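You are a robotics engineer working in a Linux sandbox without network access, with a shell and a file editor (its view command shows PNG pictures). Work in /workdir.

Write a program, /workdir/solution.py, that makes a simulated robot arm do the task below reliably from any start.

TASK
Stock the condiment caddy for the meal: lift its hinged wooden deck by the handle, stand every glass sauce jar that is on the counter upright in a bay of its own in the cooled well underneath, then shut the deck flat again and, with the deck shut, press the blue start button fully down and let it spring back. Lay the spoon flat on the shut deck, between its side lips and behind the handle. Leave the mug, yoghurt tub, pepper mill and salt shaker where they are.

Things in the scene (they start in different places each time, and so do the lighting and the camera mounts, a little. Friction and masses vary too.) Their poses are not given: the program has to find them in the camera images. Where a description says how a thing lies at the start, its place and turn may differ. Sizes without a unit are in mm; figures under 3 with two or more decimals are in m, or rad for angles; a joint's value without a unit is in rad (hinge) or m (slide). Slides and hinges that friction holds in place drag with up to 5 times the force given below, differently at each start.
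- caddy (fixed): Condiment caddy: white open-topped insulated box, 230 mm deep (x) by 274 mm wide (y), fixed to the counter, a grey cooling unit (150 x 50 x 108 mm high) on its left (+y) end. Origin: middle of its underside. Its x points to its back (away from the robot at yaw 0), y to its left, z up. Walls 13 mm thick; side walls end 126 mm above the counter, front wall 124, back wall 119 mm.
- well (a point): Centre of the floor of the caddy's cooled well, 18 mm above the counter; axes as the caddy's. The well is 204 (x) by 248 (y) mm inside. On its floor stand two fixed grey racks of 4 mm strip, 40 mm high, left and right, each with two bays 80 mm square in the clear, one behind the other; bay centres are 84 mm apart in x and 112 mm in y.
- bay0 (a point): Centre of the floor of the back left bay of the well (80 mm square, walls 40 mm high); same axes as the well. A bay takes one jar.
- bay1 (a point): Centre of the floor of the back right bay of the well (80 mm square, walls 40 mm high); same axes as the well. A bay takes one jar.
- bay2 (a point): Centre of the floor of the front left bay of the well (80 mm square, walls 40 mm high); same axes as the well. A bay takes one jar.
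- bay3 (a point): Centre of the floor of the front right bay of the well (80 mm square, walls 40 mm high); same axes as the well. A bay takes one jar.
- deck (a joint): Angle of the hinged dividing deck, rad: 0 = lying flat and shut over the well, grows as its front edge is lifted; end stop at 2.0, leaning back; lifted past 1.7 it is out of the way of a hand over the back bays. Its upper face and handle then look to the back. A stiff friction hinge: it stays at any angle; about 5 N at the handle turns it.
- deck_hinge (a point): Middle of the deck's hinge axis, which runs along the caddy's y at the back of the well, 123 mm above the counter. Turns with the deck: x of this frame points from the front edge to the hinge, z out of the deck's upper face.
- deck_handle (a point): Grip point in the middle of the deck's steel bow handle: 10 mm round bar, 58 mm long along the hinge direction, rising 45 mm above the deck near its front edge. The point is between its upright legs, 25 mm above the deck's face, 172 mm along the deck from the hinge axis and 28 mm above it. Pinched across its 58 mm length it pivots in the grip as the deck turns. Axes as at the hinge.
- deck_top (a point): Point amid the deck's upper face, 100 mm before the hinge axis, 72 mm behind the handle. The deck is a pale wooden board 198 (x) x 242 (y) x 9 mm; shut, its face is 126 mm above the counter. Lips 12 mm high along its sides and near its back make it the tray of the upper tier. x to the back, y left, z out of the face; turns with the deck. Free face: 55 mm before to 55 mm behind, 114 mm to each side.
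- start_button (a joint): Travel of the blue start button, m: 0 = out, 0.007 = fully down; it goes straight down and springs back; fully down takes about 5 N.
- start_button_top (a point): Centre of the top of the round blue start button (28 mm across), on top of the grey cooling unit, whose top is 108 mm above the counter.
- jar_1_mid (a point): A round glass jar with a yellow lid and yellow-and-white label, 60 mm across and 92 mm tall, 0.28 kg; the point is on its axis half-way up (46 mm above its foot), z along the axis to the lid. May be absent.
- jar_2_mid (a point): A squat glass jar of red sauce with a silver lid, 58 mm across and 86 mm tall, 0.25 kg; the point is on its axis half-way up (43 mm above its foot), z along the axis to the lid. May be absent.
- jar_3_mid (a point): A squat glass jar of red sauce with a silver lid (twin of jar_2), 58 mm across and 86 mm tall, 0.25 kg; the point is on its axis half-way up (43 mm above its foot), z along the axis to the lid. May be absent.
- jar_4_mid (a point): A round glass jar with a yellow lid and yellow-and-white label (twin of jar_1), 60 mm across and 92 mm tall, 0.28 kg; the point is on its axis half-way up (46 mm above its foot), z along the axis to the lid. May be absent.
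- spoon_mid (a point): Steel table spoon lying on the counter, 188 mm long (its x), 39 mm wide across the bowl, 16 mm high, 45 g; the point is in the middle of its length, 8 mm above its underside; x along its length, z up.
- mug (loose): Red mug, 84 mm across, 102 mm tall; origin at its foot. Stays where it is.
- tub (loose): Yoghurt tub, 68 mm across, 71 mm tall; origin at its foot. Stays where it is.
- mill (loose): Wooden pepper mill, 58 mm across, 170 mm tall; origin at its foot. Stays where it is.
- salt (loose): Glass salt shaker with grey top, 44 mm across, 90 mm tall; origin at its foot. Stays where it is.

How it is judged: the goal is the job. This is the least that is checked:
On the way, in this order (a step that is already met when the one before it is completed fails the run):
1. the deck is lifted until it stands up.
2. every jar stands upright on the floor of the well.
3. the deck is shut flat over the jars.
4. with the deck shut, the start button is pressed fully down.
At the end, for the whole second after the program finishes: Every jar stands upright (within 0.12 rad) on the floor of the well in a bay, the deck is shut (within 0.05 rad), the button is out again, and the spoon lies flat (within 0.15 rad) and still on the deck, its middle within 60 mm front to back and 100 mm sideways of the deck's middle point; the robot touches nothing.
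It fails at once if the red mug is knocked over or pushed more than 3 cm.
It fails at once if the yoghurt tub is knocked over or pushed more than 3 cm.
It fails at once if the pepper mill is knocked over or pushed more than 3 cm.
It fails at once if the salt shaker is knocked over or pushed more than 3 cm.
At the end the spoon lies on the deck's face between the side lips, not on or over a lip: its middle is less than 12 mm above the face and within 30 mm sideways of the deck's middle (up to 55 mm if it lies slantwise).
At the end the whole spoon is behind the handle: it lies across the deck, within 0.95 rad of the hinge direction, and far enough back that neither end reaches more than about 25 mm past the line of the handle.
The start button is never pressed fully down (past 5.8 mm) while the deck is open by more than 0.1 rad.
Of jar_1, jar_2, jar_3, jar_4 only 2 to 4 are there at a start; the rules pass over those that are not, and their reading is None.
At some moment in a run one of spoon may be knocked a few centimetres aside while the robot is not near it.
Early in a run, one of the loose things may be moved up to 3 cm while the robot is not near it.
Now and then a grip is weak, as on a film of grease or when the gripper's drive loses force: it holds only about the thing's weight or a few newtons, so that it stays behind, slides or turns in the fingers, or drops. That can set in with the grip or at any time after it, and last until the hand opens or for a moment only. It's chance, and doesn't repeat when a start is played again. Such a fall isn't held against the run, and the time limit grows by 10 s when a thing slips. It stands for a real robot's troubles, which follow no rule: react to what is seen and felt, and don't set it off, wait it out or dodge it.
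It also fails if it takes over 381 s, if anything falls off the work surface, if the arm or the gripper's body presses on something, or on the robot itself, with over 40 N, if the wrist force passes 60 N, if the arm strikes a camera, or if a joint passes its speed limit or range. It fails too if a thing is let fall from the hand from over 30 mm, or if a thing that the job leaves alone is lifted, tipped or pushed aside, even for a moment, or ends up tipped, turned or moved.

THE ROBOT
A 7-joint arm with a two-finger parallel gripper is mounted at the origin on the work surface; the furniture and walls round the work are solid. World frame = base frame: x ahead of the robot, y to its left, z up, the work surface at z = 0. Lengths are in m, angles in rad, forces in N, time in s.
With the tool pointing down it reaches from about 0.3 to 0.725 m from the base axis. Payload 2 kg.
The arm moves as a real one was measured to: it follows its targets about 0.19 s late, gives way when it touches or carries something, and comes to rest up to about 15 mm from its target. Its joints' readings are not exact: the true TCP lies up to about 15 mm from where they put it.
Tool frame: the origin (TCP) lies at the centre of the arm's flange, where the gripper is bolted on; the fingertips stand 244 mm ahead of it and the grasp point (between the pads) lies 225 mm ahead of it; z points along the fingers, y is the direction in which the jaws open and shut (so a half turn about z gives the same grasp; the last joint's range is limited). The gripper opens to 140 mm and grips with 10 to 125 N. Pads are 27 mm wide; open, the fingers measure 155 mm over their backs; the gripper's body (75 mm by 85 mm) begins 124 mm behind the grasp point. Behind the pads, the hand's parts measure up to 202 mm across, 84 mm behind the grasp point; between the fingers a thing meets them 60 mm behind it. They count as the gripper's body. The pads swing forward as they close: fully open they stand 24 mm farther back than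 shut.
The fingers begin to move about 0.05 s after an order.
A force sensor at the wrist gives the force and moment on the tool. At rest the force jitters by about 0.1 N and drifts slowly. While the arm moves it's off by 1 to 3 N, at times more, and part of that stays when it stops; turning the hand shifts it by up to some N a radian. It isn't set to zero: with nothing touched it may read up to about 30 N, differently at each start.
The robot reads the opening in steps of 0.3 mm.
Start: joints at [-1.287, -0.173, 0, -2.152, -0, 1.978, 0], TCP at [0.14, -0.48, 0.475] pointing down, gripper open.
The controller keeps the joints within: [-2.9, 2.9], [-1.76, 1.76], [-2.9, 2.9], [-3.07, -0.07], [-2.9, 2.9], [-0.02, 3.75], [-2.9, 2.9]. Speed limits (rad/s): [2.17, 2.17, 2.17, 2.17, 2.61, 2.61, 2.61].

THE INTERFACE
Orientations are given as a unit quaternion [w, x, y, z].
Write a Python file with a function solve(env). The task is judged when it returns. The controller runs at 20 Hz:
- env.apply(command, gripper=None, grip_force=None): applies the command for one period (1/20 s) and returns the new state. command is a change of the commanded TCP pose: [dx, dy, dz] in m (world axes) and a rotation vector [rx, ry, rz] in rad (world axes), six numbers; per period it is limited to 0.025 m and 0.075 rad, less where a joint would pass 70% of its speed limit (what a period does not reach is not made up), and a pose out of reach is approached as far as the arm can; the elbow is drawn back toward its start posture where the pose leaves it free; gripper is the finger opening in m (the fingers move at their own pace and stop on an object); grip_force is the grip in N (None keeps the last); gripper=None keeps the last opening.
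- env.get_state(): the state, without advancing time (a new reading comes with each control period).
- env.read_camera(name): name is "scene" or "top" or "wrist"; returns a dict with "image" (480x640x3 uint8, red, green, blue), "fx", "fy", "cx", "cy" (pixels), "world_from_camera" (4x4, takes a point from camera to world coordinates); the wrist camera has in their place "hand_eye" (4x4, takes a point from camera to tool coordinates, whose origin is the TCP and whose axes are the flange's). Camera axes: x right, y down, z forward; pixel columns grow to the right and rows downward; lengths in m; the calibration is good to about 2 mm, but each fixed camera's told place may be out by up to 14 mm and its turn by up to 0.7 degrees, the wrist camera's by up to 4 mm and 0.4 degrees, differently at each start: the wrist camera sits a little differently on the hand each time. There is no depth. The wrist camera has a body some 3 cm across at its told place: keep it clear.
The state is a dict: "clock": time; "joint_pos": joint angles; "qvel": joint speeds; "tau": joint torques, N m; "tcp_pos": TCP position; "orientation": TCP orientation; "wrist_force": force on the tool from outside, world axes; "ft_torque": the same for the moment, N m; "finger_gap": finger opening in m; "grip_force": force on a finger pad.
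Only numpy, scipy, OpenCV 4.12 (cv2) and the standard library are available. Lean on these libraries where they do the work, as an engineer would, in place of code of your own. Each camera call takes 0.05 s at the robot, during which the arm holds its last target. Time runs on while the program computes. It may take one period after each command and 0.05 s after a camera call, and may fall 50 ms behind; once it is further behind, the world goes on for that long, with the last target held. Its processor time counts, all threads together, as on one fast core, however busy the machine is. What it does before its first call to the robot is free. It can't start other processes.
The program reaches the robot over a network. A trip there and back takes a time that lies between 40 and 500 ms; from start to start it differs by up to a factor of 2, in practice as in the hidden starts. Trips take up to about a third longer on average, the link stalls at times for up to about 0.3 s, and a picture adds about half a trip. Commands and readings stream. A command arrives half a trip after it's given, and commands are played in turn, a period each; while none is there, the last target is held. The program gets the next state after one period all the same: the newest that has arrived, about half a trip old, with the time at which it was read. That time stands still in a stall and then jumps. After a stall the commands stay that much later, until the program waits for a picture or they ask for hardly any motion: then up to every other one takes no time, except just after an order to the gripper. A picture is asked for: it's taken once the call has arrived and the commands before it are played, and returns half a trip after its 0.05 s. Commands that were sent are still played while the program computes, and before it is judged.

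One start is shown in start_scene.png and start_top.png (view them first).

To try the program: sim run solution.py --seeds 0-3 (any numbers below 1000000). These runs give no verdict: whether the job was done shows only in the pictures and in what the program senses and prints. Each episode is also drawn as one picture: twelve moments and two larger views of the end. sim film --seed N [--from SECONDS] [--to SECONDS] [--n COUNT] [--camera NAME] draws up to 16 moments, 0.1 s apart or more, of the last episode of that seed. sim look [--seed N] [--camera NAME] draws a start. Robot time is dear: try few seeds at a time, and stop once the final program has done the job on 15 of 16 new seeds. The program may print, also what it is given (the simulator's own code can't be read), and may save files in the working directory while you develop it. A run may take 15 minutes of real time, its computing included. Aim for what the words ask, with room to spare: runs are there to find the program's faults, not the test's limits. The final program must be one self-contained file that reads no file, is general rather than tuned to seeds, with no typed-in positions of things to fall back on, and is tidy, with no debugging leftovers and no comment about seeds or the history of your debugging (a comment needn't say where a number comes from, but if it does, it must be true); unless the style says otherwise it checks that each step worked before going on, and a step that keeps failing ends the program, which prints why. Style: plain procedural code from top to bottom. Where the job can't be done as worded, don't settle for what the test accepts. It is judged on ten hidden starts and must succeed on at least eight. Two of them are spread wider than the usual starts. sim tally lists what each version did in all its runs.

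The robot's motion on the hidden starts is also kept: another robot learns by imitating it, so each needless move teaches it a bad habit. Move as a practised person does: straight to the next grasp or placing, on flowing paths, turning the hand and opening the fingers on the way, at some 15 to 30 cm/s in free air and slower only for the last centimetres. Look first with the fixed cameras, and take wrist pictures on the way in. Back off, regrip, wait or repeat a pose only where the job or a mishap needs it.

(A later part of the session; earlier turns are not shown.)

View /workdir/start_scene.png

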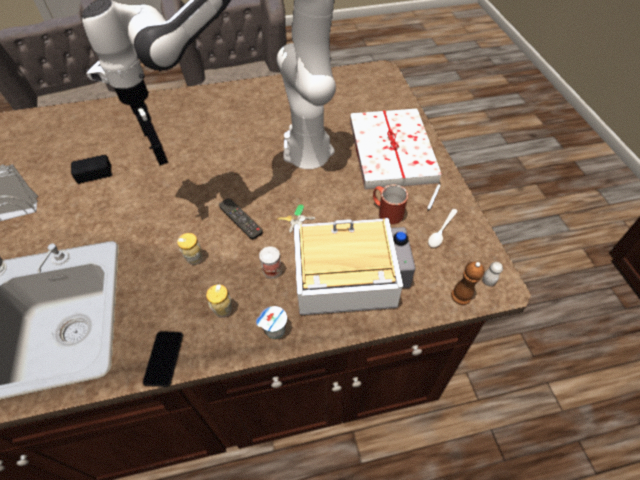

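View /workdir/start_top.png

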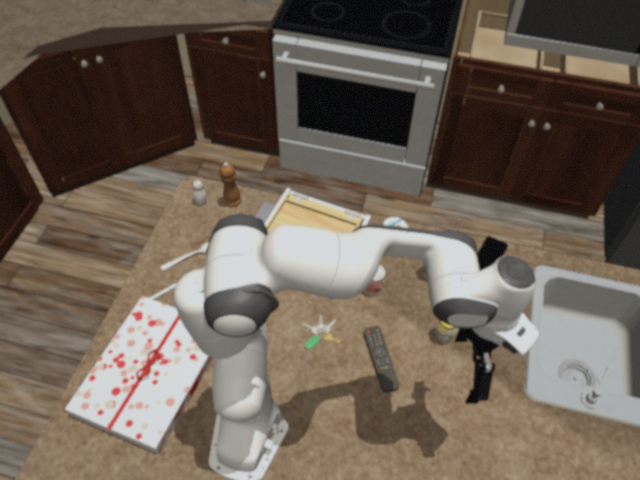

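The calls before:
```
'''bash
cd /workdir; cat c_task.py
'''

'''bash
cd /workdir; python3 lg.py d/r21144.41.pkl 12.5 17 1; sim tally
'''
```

```text


# ---------------------------------------------------------------- looking

def look_first(arm):
    """Find the caddy and the things round it, and calibrate the wrist camera."""
    view = scene_view(arm)
    caddy = find_caddy(view)
    if caddy is None:
        raise RuntimeError("the scene picture does not show the caddy")
    arm.hand_eye = calibrate_wrist_camera(take_picture(arm, "wrist"), arm.state["finger_gap"])
    # seen_caddy is where the scene camera puts it; caddy and things are in the arm's coordinates.
    deck = max(deck_angle(view, caddy), 0.0)
    solids = caddy_solids(caddy) + [deck_corners(caddy, deck)]
    print('start deck', deck)
    return SimpleNamespace(seen_caddy=caddy, caddy=caddy, shift=np.zeros(3), sighted=False, deck=deck,
                           view=view, solids=solids, things=find_things(view, solids, []))


def survey(arm, job, read_deck=False):
    """Update the things on the counter, and if asked the deck's angle, from a scene picture."""
    job.view = scene_view(arm)
    if read_deck:
        job.deck = max(deck_angle(job.view, job.seen_caddy), 0.0)
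    known = [(kind, foot - job.shift) for kind, foot in job.things]
    job.shift = job.caddy[:3] - job.seen_caddy[:3]
    point, rotation = sensed(arm.state)
    hand = point - job.shift + rotation.apply(hand_points(arm.state["finger_gap"]))
    wrist = cylinder(point - job.shift - rotation.apply(0.25 * UP), 0.09, 0.25)
    job.solids = caddy_solids(job.seen_caddy) + [deck_corners(job.seen_caddy, job.deck), hand, wrist]
    job.things = [(kind, foot + job.shift) for kind, foot in find_things(job.view, job.solids, known)]
    print(round(arm.state['clock'], 1), 'survey deck', round(job.deck, 2), ' '.join(k + ''.join(f'[moved {d*1000:.0f}]' for d in [min([np.linalg.norm(f - job.shift - g) for n, g in known if n == k] + [1])] if d > 0.008) for k, f in job.things))


def sight_caddy(job, view, solids=()):
    """Correct the caddy's pose from a wrist picture. Returns whether it could."""
    pose, hidden = job.caddy, dark(view) | silhouette(view, solids, 3)
    if not job.sighted:
        pose, _ = fit_caddy(view, pose, np.array([0.02, 0.02, 0.01, 0.05]), (36, 10), hidden)
    hidden |= silhouette(view, [deck_corners(pose, job.deck)], 2)
    pose, match = fit_caddy(view, pose, np.array([0.005, 0.005, 0.003, 0.01]), (12, 3), hidden)
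    print('   caddy', round(match, 2), (pose - job.caddy) * 1000)
    if match > 0.45:
        job.caddy, job.sighted = (pose + job.caddy) / 2 if job.sighted else pose, True
    return match > 0.45


# ---------------------------------------------------------------- the deck

PIVOT = 0.020  # the pinched handle turns about a point this far up the fingers
HANDLE_GAP = 0.088
OPEN_BEARING, SHUT_BEARING = 2.03, 0.2  # of the pinch, seen from the hinge; the deck's angle is 0.2 less
OVER_DECK_Z = 0.355  # fingertips passing over the standing deck


def handle_pose(caddy, angle, above):
    """The hand pose that pinches the handle at a given deck angle, so far above the deck's axis."""
    return hand_pose(to_world(caddy, on_deck(angle, 0.172, 0, above)) - PIVOT * UP, caddy[3])


def swing_deck(arm, caddy, opening):
    """Turn the pinched deck fully open or shut. Returns whether the handle stayed in the fingers."""
    def pinch():
        point, rotation = sensed(arm.state)
        x, _, z = to_local(caddy, point - rotation.apply(PIVOT * UP)) - HINGE
        return np.hypot(x, z), np.arctan2(z, -x)

    def on_arc(bearing, lead=0.0):
        return to_world(caddy, on_deck(bearing, radius, side, lead * radius)) - PIVOT * UP

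    radius, start = pinch()
    side, free_trim = to_local(caddy, arm.pose[:3])[1], arm.trim
    way, goal = (1, OPEN_BEARING) if opening else (-1, SHUT_BEARING)
    targets, bearings, rate, peak = [start], [], 0.0, 0
    # The arm is springy, so its target has to run ahead of the handle by as much as the hinge drags.
    for _ in range(240):
        bearing, force = pinch()[1], np.linalg.norm(push(arm))
        peak = max(peak, force)
        late = round((arm.lag + arm.backlog + arm.stalled) / PERIOD)
        bearings.append((arm.state["clock"], bearing))
        recent = [b for clock, b in bearings if clock > arm.state["clock"] - 0.22]
        stalled = len(bearings) > late + 8 and len(set(recent)) > 3 and np.ptp(recent) < 0.005
        expected = bearing + targets[-1] - targets[max(0, len(targets) - 1 - late)]
        arrived = bearing > goal - 0.05 if opening else bearing < goal + 0.12 and stalled
        if arrived or arm.state["finger_gap"] < 0.045 or force > 46:
            break
        rate = min(rate + 0.15, 0.95, max(3.0 * (goal - expected), 0.0) if opening else max(2.5 * (expected - goal - 0.2), 0.25))
        if way * (targets[-1] - expected) < 0.7:
            targets.append(targets[-1] + way * rate * PERIOD * ramp(force, 46, 28))
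        else:
            targets.append(targets[-1])
        along = np.clip(expected, max(min(targets[-1], start), 0.12), max(targets[-1], start))
        step(arm, np.r_[on_arc(along, targets[-1] - along), arm.pose[3:]], TURN_ONLY)
    print(round(arm.state['clock'], 1), 'swing', round(bearing, 3), 'lead', round(targets[-1] - bearing, 3), 'force', round(force, 1), round(peak, 1), 'gap', arm.state['finger_gap'], arm.trim)
    held = arm.state["finger_gap"] > 0.045
    arm.trim = free_trim
    if held:
        relax(arm, on_arc(max(expected, bearing)) if opening else sensed(arm.state)[0])
    return held


def turn_deck(arm, job, opening):
    """Take the deck by its handle, swing it, let go and read its angle."""
    def over(pose, height):  # behind a standing deck, the fingers come and go wide of its top edge
        return raised(pose, height) + np.r_[turn_z(job.caddy[3])[:, 0] * 0.012 * (job.deck > 1.4), 0, 0, 0]

    def grasp_pose():  # the pinch creeps outwards as the deck is lifted, so it starts deep
        return handle_pose(job.caddy, job.deck, np.interp(job.deck, (0, 0.2, 0.6, 1.7), (0.024, 0.018, 0.026, 0.033)))

    start, hover = exit_pose(arm), over(grasp_pose(), 0.09)
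    legs = [(at_height(start, hover[2]), FAST)] if start[2] < hover[2] - 0.03 and job.sighted else []
    if job.sighted:
        legs.append((hover, FAST))
    else:
        travel(arm, ease_into(raised(hover, -0.015)), HANDLE_GAP)
        if not sight_caddy(job, wrist_view(arm)):
            return
    grasp = grasp_pose()
    legs += [(over(grasp, 0.04), BRISK), (raised(grasp, 0.012), 0.1), (grasp, 0.06)]
    held = move(arm, legs, gap=HANDLE_GAP, limit=15) and arrive(arm, 0.007, 0.008)
    print(round(arm.state['clock'], 1), 'handle', held, miss(arm) * 1000)
    if held:
        close_fingers(arm, 65)
        held = swing_deck(arm, job.caddy, opening)
    set_fingers(arm, HANDLE_GAP)
    step(arm, arm.pose, NONE)
    survey(arm, job, read_deck=True)
    if held and opening:  # the hand's place tells the angle too
        x, _, z = to_local(job.caddy, sensed(arm.state)[0] + PIVOT * UP) - HINGE
        felt = np.arctan2(z, -x) - 0.235
        print('   felt', felt)
        job.deck = (job.deck + felt) / 2 if abs(felt - job.deck) < 0.12 else felt
    arm.exit = [(over(arm.pose, 0.035), BRISK), (over(arm.pose, 0.085), 0.22)]


def open_deck(arm, job):
    for _ in range(5):
        turn_deck(arm, job, opening=True)
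        if job.deck > 1.70:
            return
        print(f"The deck stands at {job.deck:.2f} rad only; taking it again.")
    raise RuntimeError("the deck does not stand open")


def shut_deck(arm, job):
    for _ in range(5):
        turn_deck(arm, job, opening=False)
        if job.deck < 0.045:
            return
        print(f"The deck is still open by {job.deck:.2f} rad; taking it again.")
    raise RuntimeError("the deck does not shut flat")


# ---------------------------------------------------------------- the jars

JAR_GAP = 0.082
JAR_HOLD = 0.050  # fingertips above the foot of a held jar
HOVER_Z = 0.16  # fingertips of the empty hand over the caddy and the jars
CARRY_Z = RIM_Z + 0.04 + JAR_HOLD


def counter_jars(job):
    return [(kind, foot) for kind, foot in job.things if kind in LID_RADIUS]


def jar_grasp(job, foot):
    """The hand pose for a jar that has room and needs little turning, and its cost."""
    others = [(kind, place) for kind, place in job.things if np.linalg.norm(place[:2] - foot[:2]) > 0.04]
    turns = np.linspace(-1.6, 1.6, 25)
    poses = np.array([hand_pose(foot + JAR_HOLD * UP, job.caddy[3] + turn) for turn in turns])
    room = clearance(poses, JAR_GAP, job.caddy, job.deck, others)
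    cost = 0.003 * abs(turns) + np.maximum(0.018 - room, 0)
    return poses[np.argmin(cost)], cost.min()


def round_deck(job, start, goal):
    """The legs of a move between the caddy and the counter beside it, clear of the standing deck."""
    inner, outer = sorted([to_local(job.caddy, start[:3]), to_local(job.caddy, goal[:3])], key=lambda p: abs(p[1]))
    side = np.sign(outer[1]) * min(abs(outer[1]), HALF_Y + 0.065)
    share = (side - inner[1]) / (outer[1] - inner[1] + 1e-9)
    corner = inner + np.clip(share, 0, 1) * (outer - inner)
    if inner[2] > 0.3:  # over the deck's top edge: stay high until past its side
        corner[1:] = side, inner[2] - 0.015
    elif corner[0] > 0.05 and abs(inner[1]) < abs(side):
        corner[0], corner[2] = 0.045, max(inner[2], outer[2])
    else:
        return [(goal, FAST)]
    return [(hand_pose(to_world(job.caddy, corner), job.caddy[3]), FAST), (goal, FAST)]


def pick_jar(arm, job, kind, foot):
    """Grip a jar. Returns the way from the fingertips to its foot, in the hand's level axes, or None."""
    grasp, _ = jar_grasp(job, foot)
    hover = at_height(grasp, foot[2] + HOVER_Z)
    travel(arm, round_deck(job, exit_pose(arm), raised(hover, 0.025)) + ease_into(hover), JAR_GAP)
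    view = wrist_view(arm)
    seen = find_lid(view, kind, foot, 0.055)
    if seen is None:
        return None
    grasp[:2] = seen[:2]
    legs = [(raised(grasp, 0.08), 0.2), (raised(grasp, 0.015), BRISK), (grasp, 0.08)]
    if not (move(arm, legs, limit=12) and arrive(arm, 0.005, 0.012)):
        arm.exit = [(at_height(arm.pose, hover[2]), BRISK)]
        return None
    close_fingers(arm, 50)
    off = turn_z(grasp[3]).T @ miss(arm)
    print(round(arm.state['clock'], 1), 'jar', off * 1000)
    return np.array([-off[0], 0, -JAR_HOLD - np.clip(off[2] - 0.003, -0.006, 0.006)])


def sight_held_jar(view, kind, foot):
    """The way from the fingertips to the held jar's foot, corrected sideways from a wrist picture."""
    point, rotation = view.hand
    axes, height = rotation.as_matrix() * (1, -1, -1), SIZE[kind][1] * UP
    top, match = max((fit_lid(view, kind, point + axes @ (foot + height - slid * UP), (0.005, 0.003, 0.01), (10, 3))
                      for slid in (0, 0.015, 0.03)), key=lambda fit: fit[1])
    print('   in hand', round(match, 2), (axes.T @ (top - point) - height - foot) * 1000)
    return np.r_[(axes.T @ (top - point))[:2], foot[2]] if match > 0.6 else foot


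def place_jar(arm, job, kind, foot, bay, look):
    """Carry the gripped jar to a bay and stand it there. Returns False if it leaves the fingers."""
    def lost():
        return arm.state["finger_gap"] < 0.045

    def standing():
        return hand_pose(to_world(job.caddy, (*bay, WELL_FLOOR) - foot), job.caddy[3])

    lifted = at_height(arm.pose, job.caddy[2] + CARRY_Z)
    over = at_height(standing(), lifted[2])
    legs = [(lifted, 0.24)] + round_deck(job, lifted, over)
    for attempt in range(4):
        if look or attempt:
            if not move(arm, legs + ease_into(raised(over, -0.025)), lost) or lost():
                return False
            view, legs = wrist_view(arm), []
            if attempt:
                foot = sight_held_jar(view, kind, foot)
            sight_caddy(job, view, [cylinder(view.hand[0] + foot, *SIZE[kind])])
        place = standing()
        legs += [(raised(place, 0.07), 0.18), (raised(place, 0.015), 0.11), (raised(place, -0.002), 0.055)]
        down = move(arm, legs, lost, limit=20) and arrive(arm, 0.02, 0.011)
        print(round(arm.state['clock'], 1), 'placed', down, (sensed(arm.state)[0] - place[:3]) * 1000, push(arm))
        if lost() or down:
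            return not lost()
        relax(arm, sensed(arm.state)[0])
        # The rack would stop it 40 mm early; if it stops later, it has slid in the fingers and is on the floor.
        if arm.pose[2] - place[2] < 0.028 + 0.003 * attempt:
            return True
        print("The jar does not reach the floor of its bay; lifting it to look again.")
        legs = [(at_height(arm.pose, max(arm.pose[2], over[2])), BRISK)]
    raise RuntimeError("a jar does not go into its bay")


def bay_that_caught(arm, job, kind, free):
    """Look into the well for a dropped jar. Returns the free bay in which it stands, or None."""
    over = hand_pose(to_world(job.caddy, (0, 0, CARRY_Z)), job.caddy[3])
    travel(arm, round_deck(job, arm.pose, raised(over, 0.025)) + ease_into(over), 0.14)
    view = wrist_view(arm)
    for bay in free:
        if find_lid(view, kind, to_world(job.caddy, (*bay, WELL_FLOOR)), 0.016) is not None:
            return bay
    return None


def load_jars(arm, job):
    count = len(counter_jars(job))
    if count == 0:
        raise RuntimeError("no jar is to be seen on the counter")
    free = BAYS[:count][::-1] + BAYS[count:]  # the nearest bays, and of those the farthest first
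    mishaps = 0
    while counter_jars(job):
        if mishaps > 5 or not free:
            raise RuntimeError("a jar is still on the counter after several tries")
        jars = counter_jars(job)
        kind, foot = min(jars, key=lambda jar: jar_grasp(job, jar[1])[1])
        in_hand = pick_jar(arm, job, kind, foot)
        if in_hand is not None and place_jar(arm, job, kind, in_hand, free[0], look=len(free) == 4):
            free.pop(0)
            set_fingers(arm, 0.078)
            step(arm, arm.pose, NONE)
            survey(arm, job)
            arm.exit = [(at_height(arm.pose, job.caddy[2] + HOVER_Z + 0.025), 0.22)]
            continue
        print("No jar in the hand; looking again.")
        mishaps += 1
        if in_hand is not None and arm.state["finger_gap"] > 0.045:
            raise RuntimeError("the hand ran into something while it carried a jar")
        travel(arm, [(at_height(exit_pose(arm), job.caddy[2] + CARRY_Z), BRISK)])
        survey(arm, job)
        if in_hand is not None and len(counter_jars(job)) < len(jars):
            bay = bay_that_caught(arm, job, kind, free)
            if bay is None:
                raise RuntimeError("a jar fell from the fingers and stands neither on the counter nor in a bay")
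            free.remove(bay)
    side = to_local(job.caddy, arm.pose[:3])[1]
    arm.exit = [(at_height(arm.pose, max(arm.pose[2], HOVER_Z + 0.01)), 0.22),
                (hand_pose(to_world(job.caddy, (0.075, side / 3, OVER_DECK_Z)), job.caddy[3]), FAST)]


# ---------------------------------------------------------------- the button

def press_button(arm, job):
    for _ in range(3):
        top = hand_pose(to_world(job.caddy, BUTTON), job.caddy[3])
        over = raised(top, 0.075)
        rest = arm.state["wrist_force"][2]

        def pressed(force):
            return sensed(arm.state)[0][2] < top[2] + 0.010 and arm.state["wrist_force"][2] - rest > force

        move(arm, [(over, FAST), (raised(top, 0.012), 0.13), (raised(top, -0.055), 0.04)], lambda: pressed(6), gap=0.0)
        down = hold(arm, 0.7, NONE, lambda: pressed(10))
        off = sensed(arm.state)[0] - top[:3]
        print(round(arm.state['clock'], 1), 'button', off * 1000, arm.state["wrist_force"][2] - rest)
        arm.exit = [(at_height(top, job.caddy[2] + OVER_MILL_Z), 0.22)]
        if down and np.linalg.norm(off[:2]) < 0.010 and -0.015 < off[2] < 0.003:
            return
        print("The button did not go fully down; looking again.")
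        travel(arm, [], HANDLE_GAP)
        sight_caddy(job, wrist_view(arm))
    raise RuntimeError("the start button does not go down")


# ---------------------------------------------------------------- the spoon

SPOON_GAP = 0.046
OVER_MILL_Z = 0.21


def off_deck(view, caddy):
    """Mask of all but the bare face of the shut deck."""
    face = box(caddy, (-0.095, 0.06), (-0.117, 0.117), (RIM_Z, RIM_Z + 0.003))
    handle = box(caddy, (-0.082, -0.066), (-0.032, 0.032), (RIM_Z, RIM_Z + 0.045))
    return ~silhouette(view, [face]) | silhouette(view, [handle], 1) | dark(view)


def spot_spoon(job, carried):
    """The spoon's pose in the last scene picture, or None. Once carried, it may be on the shut deck."""
    view, colour = job.view, colours(job.view)
    upright = [cylinder(foot - job.shift, *SIZE[kind]) for kind, foot in job.things if kind != "mill"]
    hidden = silhouette(view, job.solids + upright, 1) | (colour.wood > 0.3)
    taken = bulky(view, colour) | silhouette(view, [solid[::2] for solid in caddy_solids(job.seen_caddy)])
    found = [find_spoon(view, 0, REACH_AREA, hidden, taken)]
    if carried:
        hidden = off_deck(view, job.seen_caddy)
        found.append(find_spoon(view, RIM_Z, around(job.seen_caddy, 0.12), hidden, np.zeros_like(hidden)))
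    pose, score = max(found, key=lambda candidate: candidate[1])
    print('   spot spoon', round(score, 2), [round(f[1], 2) for f in found], to_local(job.seen_caddy, pose[:3]) * 1000, round(wrap(pose[3] - job.caddy[3], np.pi), 2))
    return pose + np.r_[job.shift, 0] if score > 0.15 else None


def spoon_is_laid(job, spoon):
    x, y, z = to_local(job.caddy, spoon[:3])
    return z > 0.1 and abs(x) < 0.035 and abs(y) < 0.022 and abs(wrap(spoon[3] - job.caddy[3] - np.pi / 2, np.pi)) < 0.35


def backed_off(pose, distance):
    return np.r_[pose[:3] - hand_rotation(pose).apply(distance * UP), pose[3:]]


def fingertip_room(view, spoon, points, yaw):
    """How far the open fingertips at each point are from any flat thing that lies beside the spoon."""
    cell, area = 0.002, around(spoon, 0.12)
    litter = (colours(view).grey > 0.5) & ~dark(view) & ~silhouette(view, [spoon_outline(spoon)], 3)
    clear = np.uint8(plan_view(view, litter, spoon[2] + 0.004, area, cell) < 0.5)
    distance = cv2.distanceTransform(clear, cv2.DIST_L2, 3) * cell
    tips = [(x, side * (SPOON_GAP / 2 + y), 0) for x in (-0.0135, 0, 0.0135) for y in (0, 0.008) for side in (-1, 1)]
    cells = np.round(((points[:, None] + tips @ turn_z(yaw).T)[..., :2] - (area[0], area[2])) / cell).astype(int)
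    return distance[cells[..., 0], cells[..., 1]].min(axis=1)


def spoon_grasp(job, spoon, near_yaw, view=None):
    """The hand pose for the spoon that has room and is nearest to upright and to its middle."""
    along, roll, pitch = (grid.ravel() for grid in np.meshgrid(
        np.linspace(-0.06, 0.03, 10), np.linspace(-0.21, 0.21, 7), np.linspace(-0.36, 0.36, 7)))
    lift = abs(np.sin(roll)) * 0.018 + abs(np.sin(pitch)) * 0.0135
    points = to_world(spoon, np.stack([along, 0 * along, lift], axis=1))
    poses = np.column_stack([points, 0 * along + near_yaw + wrap(spoon[3] - near_yaw, np.pi), roll, pitch])
    room = clearance(poses, SPOON_GAP, job.caddy, 0.0, job.things)
    cost = (np.maximum(0.016 - room, 0) + 0.03 * abs(roll) + 0.015 * abs(pitch) + 0.08 * abs(along)
            + np.maximum(stretch(points, hand_rotation(poses)) - 0.68, 0))
    if view is not None:
        cost += 1.5 * np.maximum(0.010 - fingertip_room(view, spoon, points, spoon[3]), 0)
    k = np.argmin(cost)
    print('   spoon grasp', round(along[k], 3), round(roll[k], 2), round(pitch[k], 2), 'room', round(room[k], 3))
    return poses[k]


def move_spoon(arm, job, spoon):
    """Pick up the spoon and lay it across the middle of the deck."""
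    def lost():
        return arm.state["finger_gap"] < 0.012

    def above(pose):
        return backed_off(pose, job.caddy[2] + OVER_MILL_Z - spoon[2])

    grasp = spoon_grasp(job, spoon, np.arctan2(spoon[1], spoon[0]) / 2)
    travel(arm, ease_into(raised(above(grasp), -0.015)), 0.08)
    view = wrist_view(arm)
    colour = colours(view)
    hidden, taken = dark(view) | (colour.wood > 0.3), bulky(view, colour)
    if spoon[2] > 0.1:
        hidden = off_deck(view, job.caddy)
    else:
        taken |= silhouette(view, caddy_solids(job.caddy))
    seen, score = find_spoon(view, spoon[2], around(spoon, 0.1), hidden, taken)
    print('   spoon', round(score, 2), (seen - spoon) * 1000)
    if score < 0.45:
        return
    spoon, grasp = seen, spoon_grasp(job, seen, grasp[3], view)
    legs = [(backed_off(grasp, distance), speed) for distance, speed in ((0.16, 0.2), (0.05, 0.18), (0.012, 0.1), (0, 0.05))
            if distance < OVER_MILL_Z - spoon[2]]
    if not (move(arm, legs, gap=SPOON_GAP, limit=14) and arrive(arm, 0.006, 0.007)):
        arm.exit = [(above(grasp), BRISK)]
        return
    close_fingers(arm, 40)
    print(round(arm.state['clock'], 1), 'at spoon', miss(arm) * 1000, push(arm))
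    turn = wrap(job.caddy[3] + np.pi / 2 - spoon[3], np.pi)
    if abs(grasp[3] + turn - job.caddy[3]) > 2.2:
        turn -= np.pi * np.sign(turn)
    place = hand_pose(to_world(job.caddy, (0, 0, RIM_Z)) + turn_z(turn) @ (grasp[:3] - spoon[:3]), grasp[3] + turn, *grasp[4:])
    legs = [(above(grasp), 0.22), (raised(place, 0.08), FAST), (raised(place, 0.014), 0.12), (raised(place, -0.005), 0.05)]
    if move(arm, legs, lost):
        arrive(arm, 0.006, 0.010)
    if not lost() and np.linalg.norm(sensed(arm.state)[0] - place[:3]) > 0.03:
        raise RuntimeError("the hand ran into something while it carried the spoon")
    print(round(arm.state['clock'], 1), 'laid', miss(arm) * 1000, push(arm), arm.state['finger_gap'])
    set_fingers(arm, SPOON_GAP)
    hold(arm, 0.15, NONE)


def lay_spoon(arm, job):
    for tries_left in range(4, -1, -1):
        spoon = spot_spoon(job, carried=tries_left < 4)
        if spoon is None:
            raise RuntimeError("the spoon is not to be seen")
        if spoon_is_laid(job, spoon):
            return
        if tries_left:
            move_spoon(arm, job, spoon)
            travel(arm, [(at_height(exit_pose(arm), job.caddy[2] + OVER_MILL_Z + 0.01), 0.22)])
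            survey(arm, job)
    raise RuntimeError("the spoon does not lie on the deck after several tries")


def solve(env):
    try:
        arm = start_arm(env)
        job = look_first(arm)
        open_deck(arm, job)
        load_jars(arm, job)
        shut_deck(arm, job)
        press_button(arm, job)
        lay_spoon(arm, job)
        print("Done.")
    except RuntimeError as reason:
        print("Stopped:", reason)
```

```text
P 12.63 ref [ 625.8 -363.2  162. ] at [ 622.  -366.3  162.8] tilt [-29.3 -17. ] trim [-0.9 -0.8  0. ] F [-0.3  0.5  0.1] 81.8 0.0 
  12.70 ref [ 625.3 -363.4  160.7] at [ 622.1 -366.3  162.8] tilt [-29.1 -17.1] trim [-0.2 -0.3  0. ] F [-0.2  0.6  0.2] 81.8 0.0 
  12.76 ref [ 624.2 -363.7  158.4] at [ 622.1 -366.3  162.8] tilt [-29.  -17.1] trim [0.3 0.2 0. ] F [-0.2  0.6  0.2] 81.8 0.0 
  12.81 ref [ 622.7 -364.3  154.7] at [ 622.1 -366.3  162.8] tilt [-29.  -17.1] trim [0.8 0.6 0. ] F [-0.1  0.6  0.3] 81.8 0.0 
  12.83 ref [ 620.9 -365.   149.5] at [ 622.1 -366.3  162.8] tilt [-29.  -17.1] trim [1.2 0.9 0. ] F [-0.2  0.6  0.2] 81.8 0.0 
  12.90 ref [ 618.8 -365.7  143. ] at [ 622.1 -366.3  162.8] tilt [-29.  -17.2] trim [1.5 1.1 0. ] F [-0.2  0.6  0. ] 81.8 0.0 
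  12.94 ref [ 616.8 -366.5  135.6] at [ 622.1 -366.3  162.8] tilt [-29.  -17.2] trim [1.7 1.3 0. ] F [-0.2  0.7  0.6] 81.8 0.0 
  13.00 ref [ 615.2 -367.1  127.6] at [ 622.2 -366.3  162.8] tilt [-28.9 -17.2] trim [1.9 1.5 0. ] F [-0.4  0.6  0.6] 81.8 0.0 
  13.05 ref [ 614.  -367.5  119.3] at [ 622.5 -366.5  162.8] tilt [-27.9 -17.7] trim [2.1 1.7 0. ] F [-0.6  0.5  0.5] 81.8 0.0 
  13.10 ref [ 613.3 -367.8  111.2] at [ 623.3 -366.9  162.2] tilt [-25.5 -18.6] trim [2.2 1.8 0. ] F [-0.4  0.8  0.7] 81.8 0.0 
  13.15 ref [ 613.  -367.9  103.1] at [ 624.2 -367.2  160.8] tilt [-22.1 -19.2] trim [2.1 2.  0. ] F [0.1 0.8 1.1] 81.8 0.0 
  13.19 ref [ 612.9 -367.9   95.2] at [ 624.9 -367.6  158.7] tilt [-19.  -19.4] trim [1.9 2.3 0. ] F [-0.2  0.2  1.3] 81.8 0.0 
  13.23 ref [ 612.9 -367.9   87.6] at [ 625.2 -368.2  155.7] tilt [-15.9 -19.3] trim [1.5 2.6 0. ] F [-0.1  0.2  1.8] 81.8 0.0 
  13.28 ref [ 612.9 -367.9   80.4] at [ 625.2 -368.9  151.8] tilt [-13.1 -19. ] trim [1.1 2.9 0. ] F [-1.4 -0.4  1.8] 81.8 0.0 
  13.35 ref [ 612.9 -367.9   73.9] at [ 624.2 -370.5  142.4] tilt [ -9.  -17.8] trim [0.7 3.3 0. ] F [1.1 0.9 0.7] 81.8 0.0 
  13.38 ref [ 612.9 -367.9   68.1] at [ 623.3 -371.1  137.5] tilt [ -7.7 -17.1] trim [-0.   3.7  0. ] F [0.3 1.3 0.5] 81.8 0.0 
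  13.43 ref [ 612.9 -367.9   63.3] at [ 621.6 -371.9  129.7] tilt [ -6.3 -15.7] trim [-0.6  4.   0. ] F [0.1 0.6 0.1] 81.8 0.0 
  13.50 ref [ 612.9 -367.9   59.4] at [ 618.9 -372.3  119. ] tilt [ -5.5 -13.5] trim [-1.2  4.3  0. ] F [-0.   0.3 -1. ] 81.8 0.0 
  13.54 ref [ 612.9 -367.9   56.6] at [ 617.2 -372.2  112.4] tilt [ -5.4 -11.9] trim [-1.5  4.7  0. ] F [-0.1 -0.1  0.2] 81.8 0.0 
  13.59 ref [ 612.9 -367.9   54.7] at [ 615.4 -371.6  104.6] tilt [ -5.4 -10. ] trim [-1.5  5.   0. ] F [-0.7 -0.3  0.7] 81.8 0.0 
  13.64 ref [ 612.9 -367.9   53.6] at [ 614.  -370.9   97.2] tilt [-5.4 -8.1] trim [-1.3  5.1  0. ] F [-1.  -0.9  0.5] 81.8 0.0 
  13.68 ref [ 612.9 -367.9   52.9] at [ 613.  -370.1   91.2] tilt [-5.5 -6.6] trim [-1.   5.1  0. ] F [-2.1 -0.4  0.1] 81.8 0.0 
  13.75 ref [ 612.9 -367.9   52.6] at [ 611.7 -368.8   82. ] tilt [-5.8 -4.5] trim [-0.6  5.1  0. ] F [-0.1  0.1 -0.6] 81.8 0.0 
  13.79 ref [ 612.9 -367.9   52.6] at [ 611.  -368.    76.6] tilt [-6.  -3.2] trim [-0.1  4.8  0. ] F [ 0.   0.1 -1.3] 81.8 0.0 
  13.85 ref [ 612.9 -367.9   52.6] at [ 610.1 -367.    69.7] tilt [-6.4 -1.6] trim [0.4 4.6 0. ] F [-0.2  0.7 -0.5] 81.8 0.0 
  13.89 ref [ 612.9 -367.9   52.6] at [ 609.5 -366.4   65.5] tilt [-6.8 -0.6] trim [0.8 4.3 0. ] F [-0.   1.  -0.9] 81.8 0.0 
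  13.95 ref [ 612.9 -367.9   52.6] at [ 608.8 -365.7   60.5] tilt [-7.2  0.7] trim [1.1 4.  0. ] F [ 0.1  1.2 -0.7] 81.8 0.0 
  14.00 ref [ 612.9 -367.9   52.6] at [ 608.3 -365.3   57.4] tilt [-7.5  1.6] trim [1.4 3.7 0. ] F [-0.1  0.4 -0.5] 81.8 0.0 0.0
  14.04 ref [ 612.9 -367.9   52.6] at [ 608.  -365.    55.6] tilt [-7.5  2.2] trim [1.4 3.7 0. ] F [ 0.2  0.9 -1.4] 81.8 0.0 
  14.10 ref [ 612.9 -367.9   52.6] at [ 607.9 -364.7   54.1] tilt [-7.3  2.8] trim [1.4 3.7 0. ] F [-0.1  0.2 -0.2] 81.8 0.0 
  14.16 ref [ 612.9 -367.9   52.6] at [ 608.1 -364.5   53.7] tilt [-6.7  3.2] trim [1.4 3.7 0. ] F [0.6 0.4 0.3] 81.8 0.0 
  14.20 ref [ 612.9 -367.9   53.3] at [ 608.4 -364.5   53.7] tilt [-6.   3.3] trim [1.4 3.7 0. ] F [0.1 0.5 0.6] 81.8 0.0 
  14.25 ref [ 612.9 -367.9   55. ] at [ 608.8 -364.5   53.8] tilt [-4.9  3.2] trim [1.8 3.3 0. ] F [-0.1  0.6  0.4] 81.8 0.0 
  14.30 ref [ 612.9 -367.9   58.1] at [ 609.  -364.5   53.9] tilt [-4.2  3.3] trim [2.2 3.  0. ] F [-0.6  0.6  0.5] 76.2 0.0 
  14.35 ref [ 612.9 -367.9   63.1] at [ 609.2 -364.6   53.9] tilt [-3.5  3.3] trim [2.6 2.7 0. ] F [-0.3  0.4 -0.2] 63.8 0.0 
  14.40 ref [ 612.9 -367.9   70.1] at [ 609.7 -365.1   54.7] tilt [-1.8  2.6] trim [2.9 2.4 0. ] F [-1.1  1.5 -0.4] 55.0 50.4 
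  14.43 ref [ 612.9 -367.9   79. ] at [ 610.3 -365.5   55.4] tilt [0.3 1.8] trim [3.1 2.2 0. ] F [ 0.2  0.  -0.7] 55.0 50.1 
  14.50 ref [ 612.9 -367.9   89.3] at [ 610.  -365.5   54.8] tilt [-0.2  2.7] trim [3.3 2.  0. ] F [-0.   0.8 -1.9] 55.0 50.1 
  14.55 ref [ 612.9 -367.9  100.7] at [ 610.1 -365.4   54.6] tilt [0.1 3.1] trim [3.5 1.9 0. ] F [-0.7  0.7  2.1] 55.0 50.6 
  14.59 ref [ 612.9 -367.9  112.6] at [ 610.1 -365.7   54.6] tilt [0.4 2.9] trim [3.6 1.8 0. ] F [-0.6  0.8  0.8] 54.7 40.6 
  14.62 ref [ 612.9 -367.9  124.6] at [ 610.1 -365.8   54.7] tilt [0.6 3. ] trim [3.7 1.7 0. ] F [-0.8  0.9  0.5] 54.7 40.4 
  14.68 ref [ 612.9 -367.9  136.6] at [ 610.4 -366.    54.9] tilt [1.4 3. ] trim [3.8 1.7 0. ] F [-0.9  0.7 -1.9] 54.7 39.7 
  14.72 ref [ 612.9 -367.9  148.6] at [ 610.8 -366.2   55.4] tilt [2.3 2.6] trim [3.8 1.7 0. ] F [-0.8  0.3 -3.1] 55.3 30.9 
  14.78 ref [ 612.9 -367.9  160.5] at [ 611.6 -366.4   57. ] tilt [3.  2.6] trim [3.8 1.7 0. ] F [-0.5  0.5 -3.2] 55.3 26.5 
  14.85 ref [ 612.8 -367.7  172.3] at [ 612.4 -366.5   61.2] tilt [1.7 3.9] trim [3.8 1.7 0. ] F [-0.7  1.6 -2.9] 55.3 25.3 
  14.89 ref [ 612.6 -367.   183.6] at [ 612.9 -366.6   65.6] tilt [0.6 4.8] trim [3.8 1.7 0. ] F [-1.2  2.1 -3.2] 55.3 23.6 
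  14.95 ref [ 612.2 -365.3  193.7] at [ 613.8 -366.9   74.6] tilt [-0.1  5.7] trim [3.8 1.7 0. ] F [ 0.4  3.6 -1.8] 55.0 6.0 
  15.00 ref [ 611.3 -362.1  202.3] at [ 614.6 -366.8   85.1] tilt [-0.3  7. ] trim [3.8 1.7 0. ] F [ 0.5  0.2 -1.3] 54.7 10.1 
  15.05 ref [ 609.9 -356.9  209. ] at [ 615.3 -366.8   97.4] tilt [0.2 7.4] trim [3.8 1.7 0. ] F [ 0.4 -1.7 -0.9] 48.3 0.0 
  15.11 ref [ 608.  -349.7  213.8] at [ 616.  -367.   113.5] tilt [2.2 6.9] trim [3.8 1.7 0. ] F [ 0.3  1.8 -0. ] 25.0 0.0 
  15.16 ref [ 606.6 -344.6  217.1] at [ 616.3 -367.1  128.1] tilt [3.9 6.5] trim [3.8 1.7 0. ] F [-0.9  0.3  0.7] 4.7 0.0 
  15.20 ref [ 605.8 -341.7  219. ] at [ 616.3 -367.   140.4] tilt [5.3 6.2] trim [3.8 1.7 0. ] F [-2.   1.8  0.2] 0.3 0.0 
  15.25 ref [ 605.5 -340.6  219.7] at [ 616.1 -366.7  154.7] tilt [6.8 6.1] trim [3.8 1.7 0. ] F [-0.3  1.4 -0.1] 0.0 0.0 
  15.30 ref [ 605.5 -340.6  219.7] at [ 615.7 -366.1  168.2] tilt [8.2 6. ] trim [3.8 1.7 0. ] F [-0.1  0.8 -0.2] 0.0 0.0 
  15.34 ref [ 605.5 -340.6  219.6] at [ 615.4 -365.4  178.6] tilt [9.5 5.9] trim [3.8 1.7 0. ] F [-0.2  0.1 -0.4] 0.0 0.0 
  15.40 ref [ 605.5 -340.6  219.5] at [ 615.  -363.6  191.3] tilt [11.7  6. ] trim [3.8 1.7 0. ] F [ 0.1 -1.1  1.8] 0.0 0.0 
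  15.45 ref [ 605.5 -340.6  219.4] at [ 614.9 -361.1  200.3] tilt [14.4  6.4] trim [3.8 1.7 0. ] F [ 0.2 -0.4  1.5] 0.0 0.0 
  15.50 ref [ 605.5 -340.6  219.2] at [ 615.  -357.7  207.4] tilt [17.3  7.4] trim [3.8 1.7 0. ] F [-1.4 -0.3  1.8] 0.0 0.0 
  15.55 ref [ 605.5 -340.6  219.1] at [ 615.3 -353.9  213.2] tilt [19.8  8.6] trim [3.8 1.7 0. ] F [0.6 0.5 0.5] 0.0 0.0 
  15.59 ref [ 605.5 -340.6  219. ] at [ 615.8 -350.8  216.9] tilt [21.7  9.2] trim [3.8 1.7 0. ] F [-0.3  0.6  0.3] 0.0 0.0 
  15.65 ref [ 605.5 -340.6  218.9] at [ 616.3 -347.2  220.3] tilt [23.7  9.7] trim [3.8 1.7 0. ] F [0.1 1.6 1.9] 0.0 0.0 
P 16.25 ref [ 605.3 -339.7  219. ] at [ 613.4 -340.8  217.1] tilt [15.  15.9] trim [3.8 1.7 0. ] F [0.1 0.7 0.1] 0.0 0.0 0.14
  16.30 ref [ 604.8 -337.9  219.4] at [ 613.4 -340.8  217.1] tilt [15.  15.9] trim [3.8 1.7 0. ] F [0.4 0.6 0.2] 0.0 0.0 
  16.35 ref [ 603.9 -334.4  220.1] at [ 613.4 -340.8  217.1] tilt [15.  15.9] trim [3.8 1.7 0. ] F [ 0.4  0.6 -0. ] 0.0 0.0 
  16.40 ref [ 602.4 -328.9  221.2] at [ 613.4 -340.8  217.1] tilt [15.  15.9] trim [3.8 1.7 0. ] F [0.2 0.6 0.3] 0.0 0.0 
  16.44 ref [ 600.3 -321.2  222.7] at [ 613.4 -340.8  217.1] tilt [15.1 15.9] trim [3.8 1.7 0. ] F [0.2 0.7 0. ] 0.0 0.0 
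  16.49 ref [ 597.7 -311.4  224.7] at [ 613.4 -340.8  217.1] tilt [15.  15.9] trim [3.8 1.7 0. ] F [0.1 0.6 0.1] 0.0 0.0 
  16.55 ref [ 594.6 -299.9  227. ] at [ 613.4 -340.8  217.1] tilt [15.1 15.9] trim [3.8 1.7 0. ] F [-0.1  0.6  0.1] 2.2 0.0 
  16.60 ref [ 591.2 -287.3  229.5] at [ 613.4 -340.8  217.1] tilt [15.1 15.9] trim [3.8 1.7 0. ] F [0.1 0.5 0.1] 13.9 0.0 
  16.65 ref [ 587.7 -274.2  232.1] at [ 613.4 -340.8  217. ] tilt [15. 16.] trim [3.8 1.7 0. ] F [0.  0.5 0.2] 26.5 0.0 
  16.69 ref [ 584.2 -260.9  234.6] at [ 613.3 -340.6  217. ] tilt [14.7 16.2] trim [3.8 1.7 0. ] F [0.3 0.1 0.2] 37.0 0.0 
  16.74 ref [ 580.8 -247.6  237. ] at [ 612.9 -339.7  216.9] tilt [14.  17.1] trim [3.8 1.7 0. ] F [-0.4 -0.5  0.5] 49.3 0.0 
  16.81 ref [ 577.7 -234.1  239.1] at [ 611.8 -336.5  216.9] tilt [12.1 19.3] trim [3.8 1.7 0. ] F [-0.9 -0.8  0.1] 66.0 0.0 
  16.85 ref [ 574.9 -220.6  240.8] at [ 610.8 -332.9  217.2] tilt [10.3 21.3] trim [3.8 1.7 0. ] F [-1.4 -1.   0.8] 76.5 0.0 
  16.90 ref [ 572.5 -207.   242.1] at [ 609.4 -326.6  218. ] tilt [ 7.5 24.2] trim [3.8 1.7 0. ] F [-0.6 -1.9 -1.2] 89.1 0.0 
  16.93 ref [ 570.5 -193.3  243. ] at [ 608.3 -321.1  218.9] tilt [ 5.5 26.4] trim [3.8 1.7 0. ] F [-0.2 -2.2  0.4] 97.3 0.0 
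  16.98 ref [ 568.7 -179.5  243.5] at [ 606.6 -311.2  220.8] tilt [ 2.8 29.5] trim [3.8 1.7 0. ] F [ 0.9 -1.8  0.3] 110.0 0.0 
version 1, dump.py: 2 runs, on seeds 0-1; peak wrist force 0 N, highest fall 0 mm, largest shift of a thing to be left alone 0 mm
version 2, ex1.py: 2 runs, on seeds 1-2; peak wrist force 13 N, highest fall 0 mm, largest shift of a thing to be left alone 0 mm
version 3, dev.py: 1 runs, on seeds 1; peak wrist force 60 N, highest fall 0 mm, largest shift of a thing to be left alone 0 mm
version 4, dev.py: 1 runs, on seeds 2; peak wrist force 34 N, highest fall 1 mm, largest shift of a thing to be left alone 0 mm
version 5, dev.py: 3 runs, on seeds 1-3; peak wrist force 27 N, highest fall 0 mm, largest shift of a thing to be left alone 0 mm
version 6, dev.py: 4 runs, on seeds 5,18-20; peak wrist force 29 N, highest fall 0 mm, largest shift of a thing to be left alone 0 mm
version 7, dev.py: 4 runs, on seeds 19-22; peak wrist force 36 N, highest fall 0 mm, largest shift of a thing to be left alone 0 mm
version 8, dev.py: 4 runs, on seeds 20-21,26-27; peak wrist force 35 N, highest fall 0 mm, largest shift of a thing to be left alone 0 mm
The program as it stands hasn't run.
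```

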